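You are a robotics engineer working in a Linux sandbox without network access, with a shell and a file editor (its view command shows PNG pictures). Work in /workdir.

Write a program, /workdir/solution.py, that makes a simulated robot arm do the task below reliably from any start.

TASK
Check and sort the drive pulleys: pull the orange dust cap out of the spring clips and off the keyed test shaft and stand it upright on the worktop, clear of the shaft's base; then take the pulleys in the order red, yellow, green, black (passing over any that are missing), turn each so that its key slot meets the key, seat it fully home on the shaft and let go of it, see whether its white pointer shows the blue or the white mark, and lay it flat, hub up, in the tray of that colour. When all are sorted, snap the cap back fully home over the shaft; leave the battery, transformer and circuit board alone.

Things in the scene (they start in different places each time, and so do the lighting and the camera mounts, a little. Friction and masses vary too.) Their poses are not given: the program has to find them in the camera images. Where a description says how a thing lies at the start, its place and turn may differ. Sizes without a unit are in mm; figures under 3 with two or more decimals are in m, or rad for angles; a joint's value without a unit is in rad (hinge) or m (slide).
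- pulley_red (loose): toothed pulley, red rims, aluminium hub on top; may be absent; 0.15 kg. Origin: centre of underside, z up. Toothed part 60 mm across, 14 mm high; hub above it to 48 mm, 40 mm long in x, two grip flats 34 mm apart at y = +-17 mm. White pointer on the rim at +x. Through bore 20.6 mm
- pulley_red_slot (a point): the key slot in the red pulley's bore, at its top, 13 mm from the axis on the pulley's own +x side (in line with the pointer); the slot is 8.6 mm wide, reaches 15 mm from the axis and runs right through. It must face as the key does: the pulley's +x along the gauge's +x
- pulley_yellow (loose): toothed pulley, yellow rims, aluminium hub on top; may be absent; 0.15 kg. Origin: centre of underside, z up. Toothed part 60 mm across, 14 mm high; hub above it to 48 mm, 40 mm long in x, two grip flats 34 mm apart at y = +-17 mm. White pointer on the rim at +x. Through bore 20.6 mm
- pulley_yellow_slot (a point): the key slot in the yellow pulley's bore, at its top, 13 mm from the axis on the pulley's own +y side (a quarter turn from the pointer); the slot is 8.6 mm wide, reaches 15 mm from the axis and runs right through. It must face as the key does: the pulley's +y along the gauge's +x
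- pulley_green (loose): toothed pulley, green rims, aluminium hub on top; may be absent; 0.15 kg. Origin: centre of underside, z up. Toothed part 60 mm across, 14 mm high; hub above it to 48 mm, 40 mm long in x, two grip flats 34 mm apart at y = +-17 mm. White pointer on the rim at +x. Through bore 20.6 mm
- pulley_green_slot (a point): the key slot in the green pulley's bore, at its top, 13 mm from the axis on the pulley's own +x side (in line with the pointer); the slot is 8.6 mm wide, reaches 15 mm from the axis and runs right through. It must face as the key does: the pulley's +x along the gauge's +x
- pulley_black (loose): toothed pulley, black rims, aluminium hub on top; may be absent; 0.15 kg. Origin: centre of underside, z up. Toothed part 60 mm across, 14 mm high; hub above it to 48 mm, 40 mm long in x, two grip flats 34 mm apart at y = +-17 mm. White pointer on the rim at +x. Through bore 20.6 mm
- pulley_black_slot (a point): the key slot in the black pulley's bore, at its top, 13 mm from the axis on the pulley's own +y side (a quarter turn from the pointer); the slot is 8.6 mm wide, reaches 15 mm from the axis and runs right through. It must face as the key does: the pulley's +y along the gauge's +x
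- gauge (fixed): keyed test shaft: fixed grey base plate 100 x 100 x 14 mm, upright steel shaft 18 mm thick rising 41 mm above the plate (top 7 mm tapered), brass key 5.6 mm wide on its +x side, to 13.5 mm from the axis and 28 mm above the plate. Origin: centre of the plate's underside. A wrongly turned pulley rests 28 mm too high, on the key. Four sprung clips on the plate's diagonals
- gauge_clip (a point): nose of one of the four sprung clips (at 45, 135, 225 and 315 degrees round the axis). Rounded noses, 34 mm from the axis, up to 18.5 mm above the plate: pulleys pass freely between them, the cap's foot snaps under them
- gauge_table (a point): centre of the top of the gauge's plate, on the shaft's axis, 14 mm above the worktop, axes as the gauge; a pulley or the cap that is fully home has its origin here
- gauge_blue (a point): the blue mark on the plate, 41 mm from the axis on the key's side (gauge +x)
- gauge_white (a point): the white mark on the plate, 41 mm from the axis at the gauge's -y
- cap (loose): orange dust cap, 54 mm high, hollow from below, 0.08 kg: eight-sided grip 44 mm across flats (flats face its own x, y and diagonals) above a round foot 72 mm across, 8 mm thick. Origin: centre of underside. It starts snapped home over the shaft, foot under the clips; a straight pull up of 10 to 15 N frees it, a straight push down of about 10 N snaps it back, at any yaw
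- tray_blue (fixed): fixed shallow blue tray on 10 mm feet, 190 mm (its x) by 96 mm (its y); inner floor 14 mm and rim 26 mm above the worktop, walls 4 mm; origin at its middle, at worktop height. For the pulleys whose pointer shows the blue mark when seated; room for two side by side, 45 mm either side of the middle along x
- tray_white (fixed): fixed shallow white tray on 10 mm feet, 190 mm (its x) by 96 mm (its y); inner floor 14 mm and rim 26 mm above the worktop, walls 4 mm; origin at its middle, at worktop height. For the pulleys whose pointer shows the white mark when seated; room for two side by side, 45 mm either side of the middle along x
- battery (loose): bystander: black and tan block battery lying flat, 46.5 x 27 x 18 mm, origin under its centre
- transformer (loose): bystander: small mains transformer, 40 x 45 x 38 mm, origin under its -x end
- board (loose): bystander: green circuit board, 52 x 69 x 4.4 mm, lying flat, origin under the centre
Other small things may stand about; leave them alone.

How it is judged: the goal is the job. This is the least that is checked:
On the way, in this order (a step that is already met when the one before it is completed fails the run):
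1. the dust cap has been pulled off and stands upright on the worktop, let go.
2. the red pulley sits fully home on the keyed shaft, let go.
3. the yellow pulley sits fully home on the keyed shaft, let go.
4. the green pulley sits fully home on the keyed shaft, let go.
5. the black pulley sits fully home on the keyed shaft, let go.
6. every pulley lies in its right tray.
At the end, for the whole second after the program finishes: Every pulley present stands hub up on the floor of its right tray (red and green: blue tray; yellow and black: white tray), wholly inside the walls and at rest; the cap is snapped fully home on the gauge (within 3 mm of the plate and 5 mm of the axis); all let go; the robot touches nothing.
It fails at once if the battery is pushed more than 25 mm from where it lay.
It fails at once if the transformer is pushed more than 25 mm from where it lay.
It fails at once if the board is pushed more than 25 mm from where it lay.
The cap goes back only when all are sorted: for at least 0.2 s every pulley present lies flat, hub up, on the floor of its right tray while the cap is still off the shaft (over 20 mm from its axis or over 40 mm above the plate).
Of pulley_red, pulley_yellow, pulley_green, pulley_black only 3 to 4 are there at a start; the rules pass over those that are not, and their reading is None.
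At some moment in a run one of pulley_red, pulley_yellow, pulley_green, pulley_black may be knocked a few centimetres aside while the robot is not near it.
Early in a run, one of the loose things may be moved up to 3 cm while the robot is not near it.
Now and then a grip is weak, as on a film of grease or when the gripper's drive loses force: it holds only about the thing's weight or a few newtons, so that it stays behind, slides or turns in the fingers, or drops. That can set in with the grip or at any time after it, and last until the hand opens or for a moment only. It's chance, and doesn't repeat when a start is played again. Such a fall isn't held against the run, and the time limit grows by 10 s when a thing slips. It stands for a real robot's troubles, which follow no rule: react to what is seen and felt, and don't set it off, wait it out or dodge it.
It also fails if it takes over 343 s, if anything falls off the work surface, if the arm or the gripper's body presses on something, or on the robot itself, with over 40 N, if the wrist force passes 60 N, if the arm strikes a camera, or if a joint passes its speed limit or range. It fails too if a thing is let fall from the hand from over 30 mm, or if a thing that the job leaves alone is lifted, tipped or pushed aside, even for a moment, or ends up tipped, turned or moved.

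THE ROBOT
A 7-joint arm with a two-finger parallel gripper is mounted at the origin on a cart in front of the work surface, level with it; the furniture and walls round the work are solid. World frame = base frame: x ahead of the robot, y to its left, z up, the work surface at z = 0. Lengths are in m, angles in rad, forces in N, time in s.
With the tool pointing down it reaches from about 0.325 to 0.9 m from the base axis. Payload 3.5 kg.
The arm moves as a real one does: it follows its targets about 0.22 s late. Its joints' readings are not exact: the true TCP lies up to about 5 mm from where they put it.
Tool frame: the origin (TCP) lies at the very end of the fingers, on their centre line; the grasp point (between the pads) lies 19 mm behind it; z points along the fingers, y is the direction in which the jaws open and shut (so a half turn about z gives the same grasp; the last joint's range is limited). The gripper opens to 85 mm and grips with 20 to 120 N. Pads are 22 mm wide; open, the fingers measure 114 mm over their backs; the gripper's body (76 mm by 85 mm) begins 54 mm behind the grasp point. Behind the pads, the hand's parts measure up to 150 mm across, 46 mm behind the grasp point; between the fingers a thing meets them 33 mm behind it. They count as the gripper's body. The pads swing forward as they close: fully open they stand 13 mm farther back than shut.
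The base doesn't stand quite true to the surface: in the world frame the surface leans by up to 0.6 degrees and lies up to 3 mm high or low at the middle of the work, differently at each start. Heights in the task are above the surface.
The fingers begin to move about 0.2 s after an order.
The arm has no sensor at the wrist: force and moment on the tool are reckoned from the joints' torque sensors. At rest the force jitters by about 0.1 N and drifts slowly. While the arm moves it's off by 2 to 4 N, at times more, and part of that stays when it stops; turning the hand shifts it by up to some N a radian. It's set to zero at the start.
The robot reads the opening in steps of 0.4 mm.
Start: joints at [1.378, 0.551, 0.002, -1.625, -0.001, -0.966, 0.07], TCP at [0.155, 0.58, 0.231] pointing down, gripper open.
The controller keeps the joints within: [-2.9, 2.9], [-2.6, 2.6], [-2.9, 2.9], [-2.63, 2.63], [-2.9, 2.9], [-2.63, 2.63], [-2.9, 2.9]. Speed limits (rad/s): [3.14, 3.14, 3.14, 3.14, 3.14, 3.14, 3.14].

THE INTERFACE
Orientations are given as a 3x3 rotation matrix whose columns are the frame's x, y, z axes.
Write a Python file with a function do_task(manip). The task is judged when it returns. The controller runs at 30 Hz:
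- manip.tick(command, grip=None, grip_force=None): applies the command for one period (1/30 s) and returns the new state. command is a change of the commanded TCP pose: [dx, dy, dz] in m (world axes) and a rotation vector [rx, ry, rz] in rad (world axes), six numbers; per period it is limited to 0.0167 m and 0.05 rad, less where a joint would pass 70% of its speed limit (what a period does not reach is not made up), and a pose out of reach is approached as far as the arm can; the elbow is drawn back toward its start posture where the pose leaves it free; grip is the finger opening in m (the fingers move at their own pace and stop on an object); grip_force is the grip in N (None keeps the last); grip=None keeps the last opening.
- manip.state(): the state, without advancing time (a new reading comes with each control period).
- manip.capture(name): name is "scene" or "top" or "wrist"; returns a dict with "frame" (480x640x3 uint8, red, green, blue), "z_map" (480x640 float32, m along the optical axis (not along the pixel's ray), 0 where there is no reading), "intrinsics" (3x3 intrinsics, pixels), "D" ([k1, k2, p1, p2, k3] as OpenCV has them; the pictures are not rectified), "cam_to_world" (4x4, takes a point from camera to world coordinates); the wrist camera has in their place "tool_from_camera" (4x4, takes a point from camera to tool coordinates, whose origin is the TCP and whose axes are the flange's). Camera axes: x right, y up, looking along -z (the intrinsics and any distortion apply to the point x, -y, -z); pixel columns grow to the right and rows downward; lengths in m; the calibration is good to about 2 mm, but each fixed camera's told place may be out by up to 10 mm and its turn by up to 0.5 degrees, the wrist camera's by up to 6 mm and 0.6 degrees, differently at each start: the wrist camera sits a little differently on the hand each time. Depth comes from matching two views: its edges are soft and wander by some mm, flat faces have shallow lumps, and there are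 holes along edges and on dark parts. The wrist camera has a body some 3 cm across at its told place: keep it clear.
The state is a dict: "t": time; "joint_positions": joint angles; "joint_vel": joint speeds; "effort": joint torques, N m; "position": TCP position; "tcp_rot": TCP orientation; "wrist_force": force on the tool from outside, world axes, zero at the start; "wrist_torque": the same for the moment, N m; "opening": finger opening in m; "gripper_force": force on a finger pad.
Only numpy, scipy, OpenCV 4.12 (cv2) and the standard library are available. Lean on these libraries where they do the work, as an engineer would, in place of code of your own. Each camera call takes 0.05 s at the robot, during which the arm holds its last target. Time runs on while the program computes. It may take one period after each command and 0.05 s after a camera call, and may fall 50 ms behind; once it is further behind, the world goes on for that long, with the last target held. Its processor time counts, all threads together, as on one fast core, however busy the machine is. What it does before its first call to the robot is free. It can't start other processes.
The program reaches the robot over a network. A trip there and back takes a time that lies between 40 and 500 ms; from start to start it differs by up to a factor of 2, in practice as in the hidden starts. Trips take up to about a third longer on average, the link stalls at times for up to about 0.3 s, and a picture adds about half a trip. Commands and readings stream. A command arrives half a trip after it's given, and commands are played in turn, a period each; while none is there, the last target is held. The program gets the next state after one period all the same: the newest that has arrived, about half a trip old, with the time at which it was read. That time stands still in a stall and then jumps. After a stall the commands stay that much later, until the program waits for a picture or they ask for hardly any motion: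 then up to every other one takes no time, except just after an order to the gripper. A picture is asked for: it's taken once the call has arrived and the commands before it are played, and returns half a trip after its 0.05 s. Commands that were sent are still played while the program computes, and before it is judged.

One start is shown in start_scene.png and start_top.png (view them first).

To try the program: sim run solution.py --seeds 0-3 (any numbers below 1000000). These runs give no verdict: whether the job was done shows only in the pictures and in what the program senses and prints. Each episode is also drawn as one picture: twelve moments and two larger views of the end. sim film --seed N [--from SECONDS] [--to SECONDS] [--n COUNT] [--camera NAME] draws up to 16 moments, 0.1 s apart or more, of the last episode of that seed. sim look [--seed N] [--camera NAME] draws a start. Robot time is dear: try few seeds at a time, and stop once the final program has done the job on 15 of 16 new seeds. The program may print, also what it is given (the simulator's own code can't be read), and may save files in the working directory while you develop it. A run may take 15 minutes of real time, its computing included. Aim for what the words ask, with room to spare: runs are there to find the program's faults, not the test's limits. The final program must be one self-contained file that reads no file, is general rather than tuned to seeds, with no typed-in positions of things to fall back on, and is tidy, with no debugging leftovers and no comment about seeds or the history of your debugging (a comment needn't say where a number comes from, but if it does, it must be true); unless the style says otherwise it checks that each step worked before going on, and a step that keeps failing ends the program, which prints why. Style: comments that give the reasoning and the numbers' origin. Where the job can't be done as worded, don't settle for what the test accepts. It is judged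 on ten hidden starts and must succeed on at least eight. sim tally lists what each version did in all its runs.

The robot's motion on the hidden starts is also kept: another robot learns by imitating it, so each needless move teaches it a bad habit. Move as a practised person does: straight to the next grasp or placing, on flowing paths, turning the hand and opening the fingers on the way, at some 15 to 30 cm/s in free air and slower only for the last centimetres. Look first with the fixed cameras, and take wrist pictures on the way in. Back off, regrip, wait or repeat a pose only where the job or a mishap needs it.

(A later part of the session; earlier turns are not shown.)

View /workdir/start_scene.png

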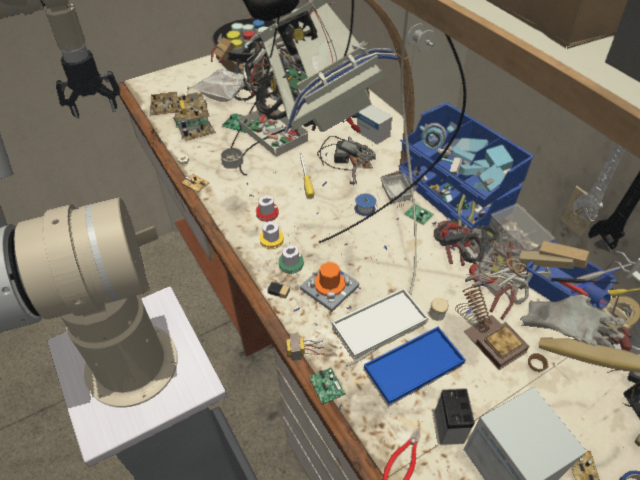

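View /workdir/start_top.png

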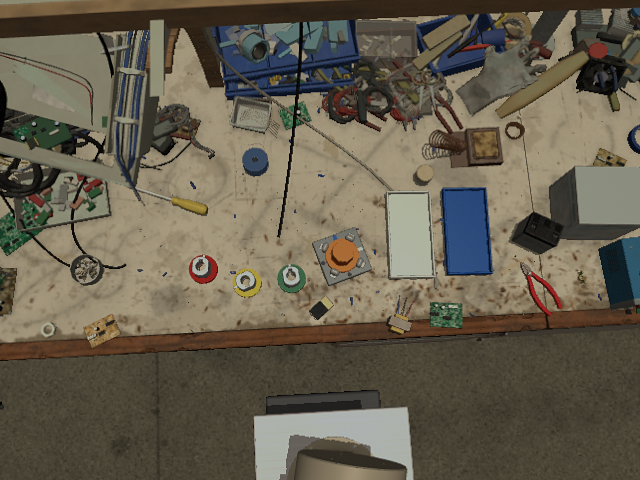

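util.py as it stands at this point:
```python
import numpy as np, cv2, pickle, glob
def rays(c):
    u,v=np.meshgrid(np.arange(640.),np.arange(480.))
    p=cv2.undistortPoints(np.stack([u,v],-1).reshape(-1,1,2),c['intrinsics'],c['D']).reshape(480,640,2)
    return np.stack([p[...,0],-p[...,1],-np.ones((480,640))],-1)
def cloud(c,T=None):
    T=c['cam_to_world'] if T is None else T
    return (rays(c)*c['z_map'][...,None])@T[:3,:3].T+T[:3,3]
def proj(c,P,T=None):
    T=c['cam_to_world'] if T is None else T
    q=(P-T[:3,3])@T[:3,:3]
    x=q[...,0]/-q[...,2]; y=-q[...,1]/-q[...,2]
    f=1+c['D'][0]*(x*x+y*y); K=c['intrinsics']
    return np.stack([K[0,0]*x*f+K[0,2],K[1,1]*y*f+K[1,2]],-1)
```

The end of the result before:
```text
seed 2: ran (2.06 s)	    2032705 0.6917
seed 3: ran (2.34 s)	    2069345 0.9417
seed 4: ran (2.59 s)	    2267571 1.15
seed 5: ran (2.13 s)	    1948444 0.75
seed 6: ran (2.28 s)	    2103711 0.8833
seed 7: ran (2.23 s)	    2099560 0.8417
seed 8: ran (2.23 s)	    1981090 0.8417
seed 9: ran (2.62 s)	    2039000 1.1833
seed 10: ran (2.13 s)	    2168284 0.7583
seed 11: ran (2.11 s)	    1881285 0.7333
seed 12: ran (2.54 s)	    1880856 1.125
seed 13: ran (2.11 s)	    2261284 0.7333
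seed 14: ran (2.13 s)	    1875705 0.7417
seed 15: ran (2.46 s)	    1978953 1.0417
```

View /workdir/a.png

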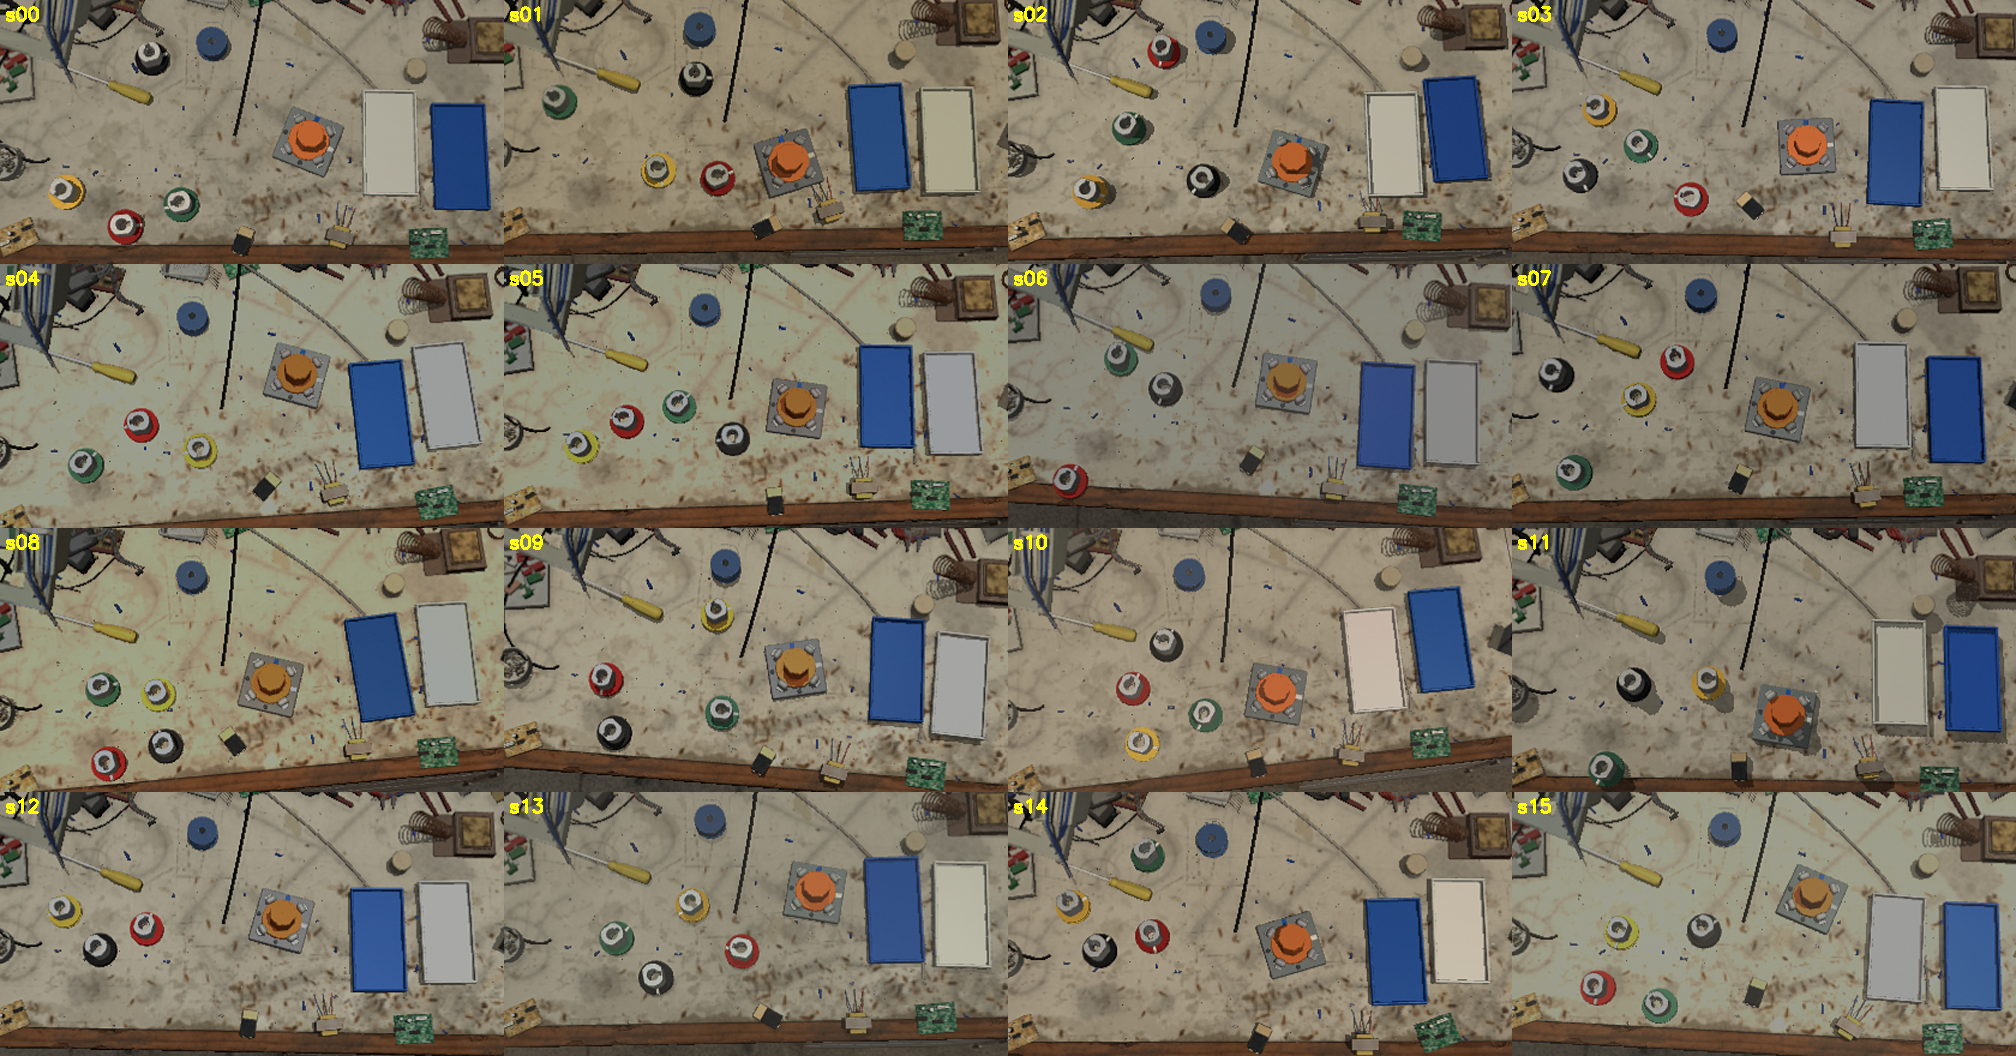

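```bash
cd /workdir; cat > v3.py <<'E'
from util import *
d=pickle.load(open('data/s00.pkl','rb'))
outs=[]
c=d['top']
xs=np.arange(.85,.25,-.001);ys=np.arange(.6,-.4,-.001)
X,Y=np.meshgrid(xs,ys,indexing='ij')
uv=proj(c,np.stack([X,Y,X*0+.014],-1)).astype(np.float32)
im=cv2.remap(c['frame'][...,::-1],uv[...,0],uv[...,1],cv2.INTER_CUBIC)
H=np.full((150,250),-.02)
for n in['top','scene']:
    P=cloud(d[n])[d[n]['z_map']>0];P=P[P[:,2]<.5]
    i=((.85-P[:,0])/.004).astype(int);j=((.6-P[:,1])/.004).astype(int);k=(i>=0)&(i<150)&(j>=0)&(j<250)
    np.maximum.at(H,(i[k],j[k]),P[k,2])
h=cv2.resize(cv2.applyColorMap(np.clip((H+.02)/.4*255,0,255).astype(np.uint8),cv2.COLORMAP_TURBO),(1000,600),interpolation=0)
cv2.imwrite('a.png',np.vstack([im[:600,:1000],h]))
E
python3 v3.py
```

View /workdir/a.png

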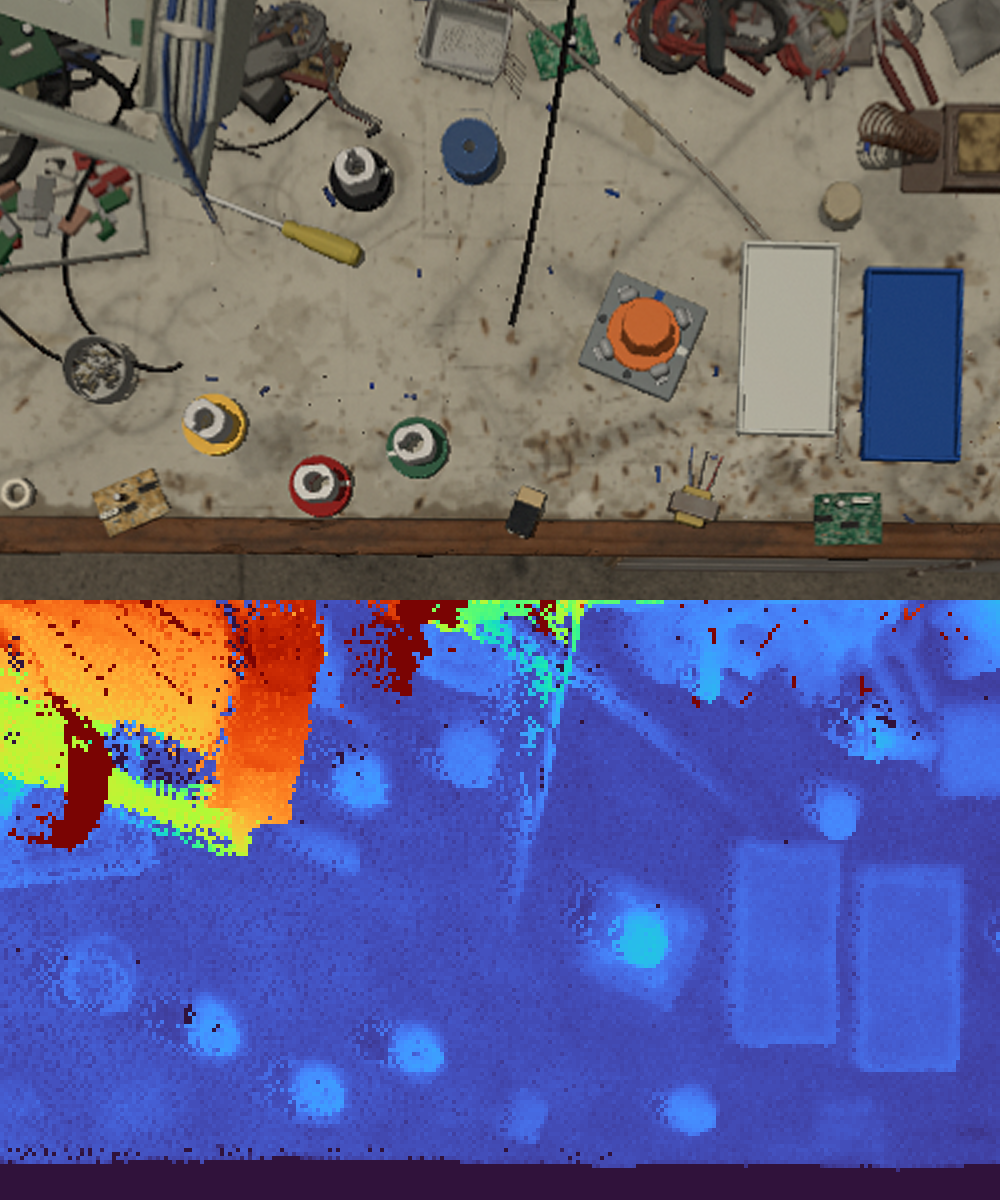

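```bash
cd /workdir; cat > ex1.py <<'E'
import numpy as np, pickle
from scipy.spatial.transform import Rotation as Ro
def Rd(y): return np.array([[np.cos(y),np.sin(y),0],[np.sin(y),-np.cos(y),0],[0,0,-1]])
def do_task(m):
    s=m.state(); log=[]; pics={}
    S={'p':np.array([.155,.58,.231]),'y':1.308}
    def tick(d,dy=0,**k):
        s=m.tick([*d,0,0,dy],**k);S['p']=S['p']+d;S['y']+=dy;log.append(dict(s,cp=S['p'].copy(),cy=S['y']));return s
    def mv(p,y=None,T=2,**k):
        p0=S['p'].copy();y0=S['y'];y=y0 if y is None else y;n=int(T*30)
        for i in range(1,n+1):
            u=i/n;w=u*u*(3-2*u)
            tick(p0+(np.array(p)-p0)*w-S['p'],y0+(y-y0)*w-S['y'],**k)
    def wait(n,**k):
        for i in range(n): tick(np.zeros(3),**k)
    def pic(name,n=15):
        wait(n);c=m.capture('wrist');c['state']=m.state();pics[name]=c;s=c['state']
        print(name,round(s['t'],2),np.round((s['position']-S['p'])*1e3,2),np.round(Ro.from_matrix(s['tcp_rot']@Rd(S['y']).T).as_rotvec(),4),np.round(s['joint_positions'],2),np.round(s['wrist_force'],1),s['opening'])
    pic('start')
    g=np.array([.515,-.044]);gy=-.38;r=np.array([.364,.279])
    mv([*r,.10],-1.57,3.5);pic('red100')
    mv([*r,.07],None,.7,grip=.056);pic('red70')
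    mv([*g,.16],gy,2.5,grip=.085);pic('g160')
    mv([*g,.10],gy,.8);pic('g100')
    mv([*g,.10],gy-1.57,1.8);pic('g100b')
    mv([*g,.10],-2.8,1.2);pic('g100c')
    mv([*g,.10],-3.4,2);pic('g100d')
    wait(30);pic('g100e')
    wait(1,grip=0);wait(25);pic('shut')
    pickle.dump((log,pics),open('data/ex1.pkl','wb'))
E
sim run ex1.py --seeds 0
cat > v4.py <<'E'
from util import *
import sys
log,pics=pickle.load(open(sys.argv[1],'rb'))
ims=[]
for k,c in pics.items():
    im=c['frame'][...,::-1].copy();cv2.putText(im,k,(5,20),0,.7,(0,255,255),2);ims.append(im)
while len(ims)%3: ims.append(ims[0]*0)
cv2.imwrite('a.png',np.vstack([np.hstack(ims[i:i+3]) for i in range(0,len(ims),3)]))
E
python3 v4.py data/ex1.pkl
```

View /workdir/a.png

```text
seed 0: ran (23.43 s)
  peaks (forces smoothed over 0.04 s; joint_speed as a share of its limit): {'wrist_N': 0.52, 'joint_speed': 0.32}
  printed:
    start 0.69 [-1.75 -0.79 -5.22] [-0.0082  0.0035  0.0028] [ 1.38  0.56  0.   -1.62  0.   -0.97  0.07] [-0.5 -0.8  0. ] 0.085376
    red100 4.97 [-0.33 -0.17  0.44] [ 0.0001 -0.      0.0023] [ 0.99  0.7  -0.38 -1.97  0.46 -0.56  1.87] [ -2.3 -10.7  -0.6] 0.085376
    red70 6.43 [-0.27 -0.26  0.43] [-0.     -0.0001  0.0022] [ 0.92  0.71 -0.25 -2.01  0.37 -0.46  1.95] [ -0.8 -11.1  -0.3] 0.055936
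    g160 9.76 [-0.4  -0.15  0.26] [-0.0001  0.0001  0.0023] [-0.05  0.51  0.06 -1.94 -0.05 -0.69  0.42] [ 3.2 -7.4 -0.3] 0.085008
    g100 11.33 [-0.2  -0.24  0.52] [-0.     -0.0006  0.002 ] [-0.01  0.62  0.01 -1.96 -0.01 -0.56  0.38] [ 2.9 -7.1  0.3] 0.085008
    g100b 13.91 [-0.3  -0.28  0.4 ] [0.0001 0.     0.0021] [ 0.18  0.72 -0.29 -1.85  0.33 -0.62  1.64] [ -4.9 -11.1  -0. ] 0.085008
    g100c 15.87 [-0.33 -0.32  0.4 ] [0.0001 0.0001 0.0023] [ 0.21  0.74 -0.34 -1.83  0.39 -0.64  2.44] [-7.2 -8.3 -1.2] 0.085008
    g100d 18.66 [-0.27 -0.31  0.42] [ 0.0002 -0.0001  0.002 ] [ 0.3   0.82 -0.51 -1.77  0.59 -0.71  2.87] [-7.3 -4.8 -0.9] 0.085008
    g100e 20.41 [-0.3  -0.26  0.33] [-0.      0.0001  0.0021] [ 0.31  0.82 -0.51 -1.77  0.59 -0.71  2.87] [-7.4 -4.7 -0.6] 0.085008
    shut 22.07 [-0.31 -0.27  0.34] [0.     0.0001 0.002 ] [ 0.31  0.82 -0.51 -1.77  0.59 -0.71  2.87] [-7.1 -4.8 -0.5] 0.0
seed 0 drawn, picture: /workdir/pics/film_17_0.png
1 run
```

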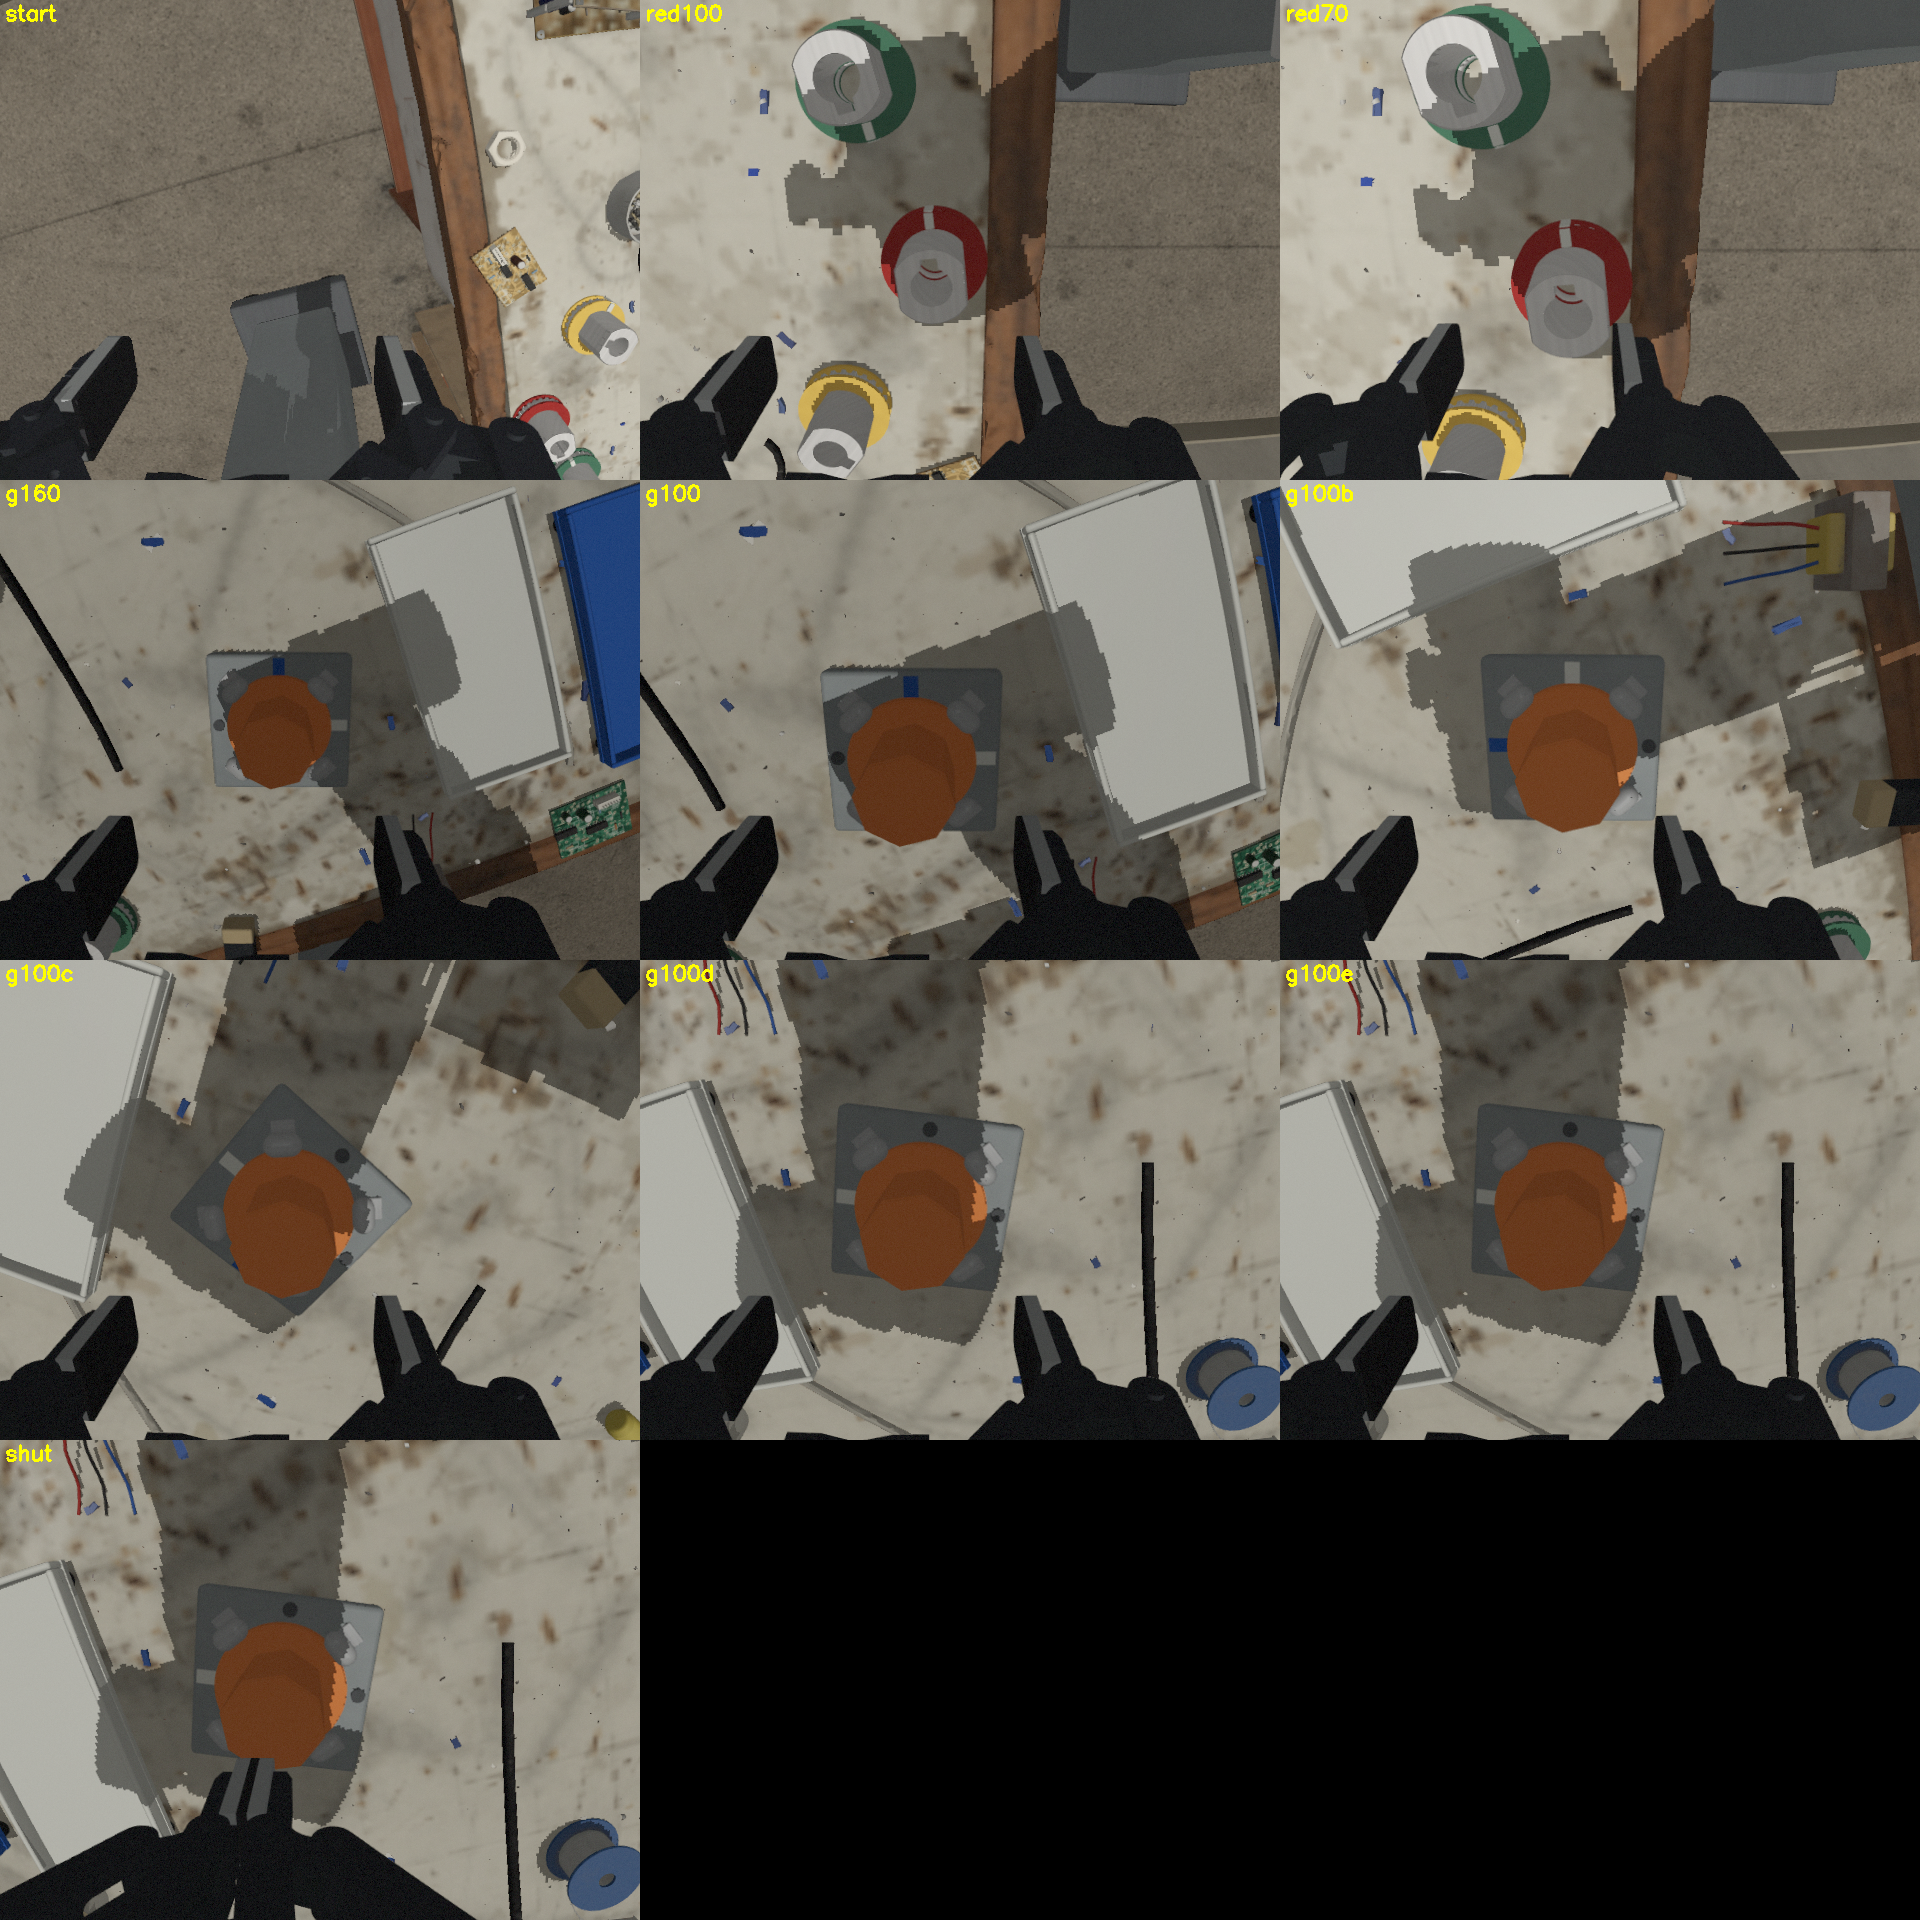

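```bash
cd /workdir; cat >> util.py <<'E'
def plot(series,fn,W=1600,H=220):
    ims=[]
    for name,t,Y in series:
        Y=np.asarray(Y,float).reshape(len(t),-1);t=np.asarray(t);im=np.full((H,W,3),255,np.uint8);lo,hi=Y.min(),Y.max()+1e-9
        fx=lambda t_:(t_-t[0])/(t[-1]-t[0])*(W-70)+60
        for s in range(int(t[0])+1,int(t[-1])+1):
            cv2.line(im,(int(fx(s)),0),(int(fx(s)),H),(225,225,225));
            if t[-1]-t[0]<40 or s%5==0: cv2.putText(im,str(s),(int(fx(s)),H-3),0,.35,(0,0,0))
        for v in np.linspace(lo,hi,5):
            y=int(H-15-(v-lo)/(hi-lo)*(H-30));cv2.line(im,(60,y),(W,y),(225,225,225));cv2.putText(im,f'{v:.3g}',(0,y),0,.4,(0,0,0))
        for k in range(Y.shape[1]):
            cv2.polylines(im,[np.stack([fx(t),H-15-(Y[:,k]-lo)/(hi-lo)*(H-30)],1).astype(np.int32)],False,[(0,0,255),(0,160,0),(255,0,0),(0,0,0),(200,0,200),(0,180,180),(150,150,0)][k],1,cv2.LINE_AA)
        cv2.putText(im,name,(70,12),0,.5,(0,0,0));ims.append(im)
    cv2.imwrite(fn,np.vstack(ims))
def TW(c):
    T=np.eye(4);T[:3,:3]=c['state']['tcp_rot'];T[:3,3]=c['state']['position'];return T@c['tool_from_camera']
E
cat > v5.py <<'E'
from util import *
log,pics=pickle.load(open('data/ex1.pkl','rb'))
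A=lambda k:np.array([l[k] for l in log]);t=A('t')
plot([('err',t,np.clip((A('position')-A('cp'))*1e3,-6,6)),('F',t,A('wrist_force')),('T',t,A('wrist_torque')),('op',t,A('opening')),('q',t,A('joint_positions'))],'a.png')
for i in list(range(0,30,2))+list(range(112,136)): print(i,round(t[i],3),np.round((A('position')[i]-A('cp')[i])*1e3,2))
ims=[]
for k in['red70','g100','start']:
    c=pics[k];z=cloud(c,TW(c))[...,2]
    if k=='start': z=cloud(c,c['tool_from_camera'])[...,2]+.07
    im=cv2.applyColorMap(np.clip((z+.01)/.09*255,0,255).astype(np.uint8),cv2.COLORMAP_TURBO);im[c['z_map']==0]=0;ims.append(im)
    print(k,np.median(z[100:200,50:130]),z[100:200,50:130].std())
Z=lambda k,x,y:cv2.resize(np.clip(pics[k]['frame'][y:y+213,x:x+213,::-1]*1.5,0,255).astype(np.uint8),(640,640),interpolation=cv2.INTER_CUBIC)
cv2.imwrite('b.png',np.vstack([np.hstack(ims),np.hstack([Z('red70',190,190),Z('g100',165,170),Z('red70',90,0)]),np.hstack([Z('start',0,267),Z('start',300,267),Z('shut',150,267)])]))
E
python3 v5.py
```

View /workdir/a.png

View /workdir/b.png

```text
0 0.0 [-1.64 -0.89 -5.23]
2 0.033 [-1.59 -0.86 -5.22]
4 0.092 [-1.83 -0.86 -5.3 ]
6 0.167 [-1.68 -0.86 -5.24]
8 0.233 [-1.72 -0.79 -5.26]
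10 0.292 [-1.77 -0.8  -5.26]
12 0.358 [-1.65 -0.81 -5.24]
14 0.433 [-1.74 -0.78 -5.27]
16 0.758 [-1.92 -0.49 -5.11]
18 0.833 [-2.61  0.5  -4.7 ]
20 0.9 [-3.66  2.04 -4.01]
22 0.967 [-5.16  4.17 -3.1 ]
24 1.033 [-7.04  6.86 -1.89]
26 1.092 [-8.85  9.93 -0.01]
28 1.167 [-9.79 13.2   3.05]
112 3.967 [-13.58  21.49   9.24]
113 4.0 [-12.52  20.     8.7 ]
114 4.033 [-11.47  18.43   8.15]
115 4.067 [-10.26  16.73   7.68]
116 4.1 [-9.06 15.03  7.13]
117 4.133 [-7.87 13.38  6.56]
118 4.167 [-6.82 11.9   5.91]
119 4.2 [-5.79 10.36  5.2 ]
120 4.233 [-4.8   8.89  4.54]
121 4.267 [-3.84  7.56  3.92]
122 4.3 [-3.09  6.41  3.3 ]
123 4.333 [-2.58  5.32  2.73]
124 4.367 [-2.11  4.14  2.15]
125 4.392 [-1.75  3.33  1.7 ]
126 4.433 [-1.39  2.2   1.04]
127 4.458 [-1.23  1.62  0.72]
128 4.483 [-1.04  1.23  0.53]
129 4.533 [-0.81  0.77  0.4 ]
130 4.567 [-0.65  0.59  0.36]
131 4.6 [-0.56  0.4   0.35]
132 4.633 [-0.49  0.31  0.4 ]
133 4.667 [-0.44  0.28  0.46]
134 4.7 [-0.44  0.2   0.45]
135 5.0 [-0.33 -0.18  0.66]
red70 0.007836111783141142 0.011957313050629243
g100 0.006932790877362843 0.013498074653654633
start 1.0794961131709313 0.061775681722324005
```

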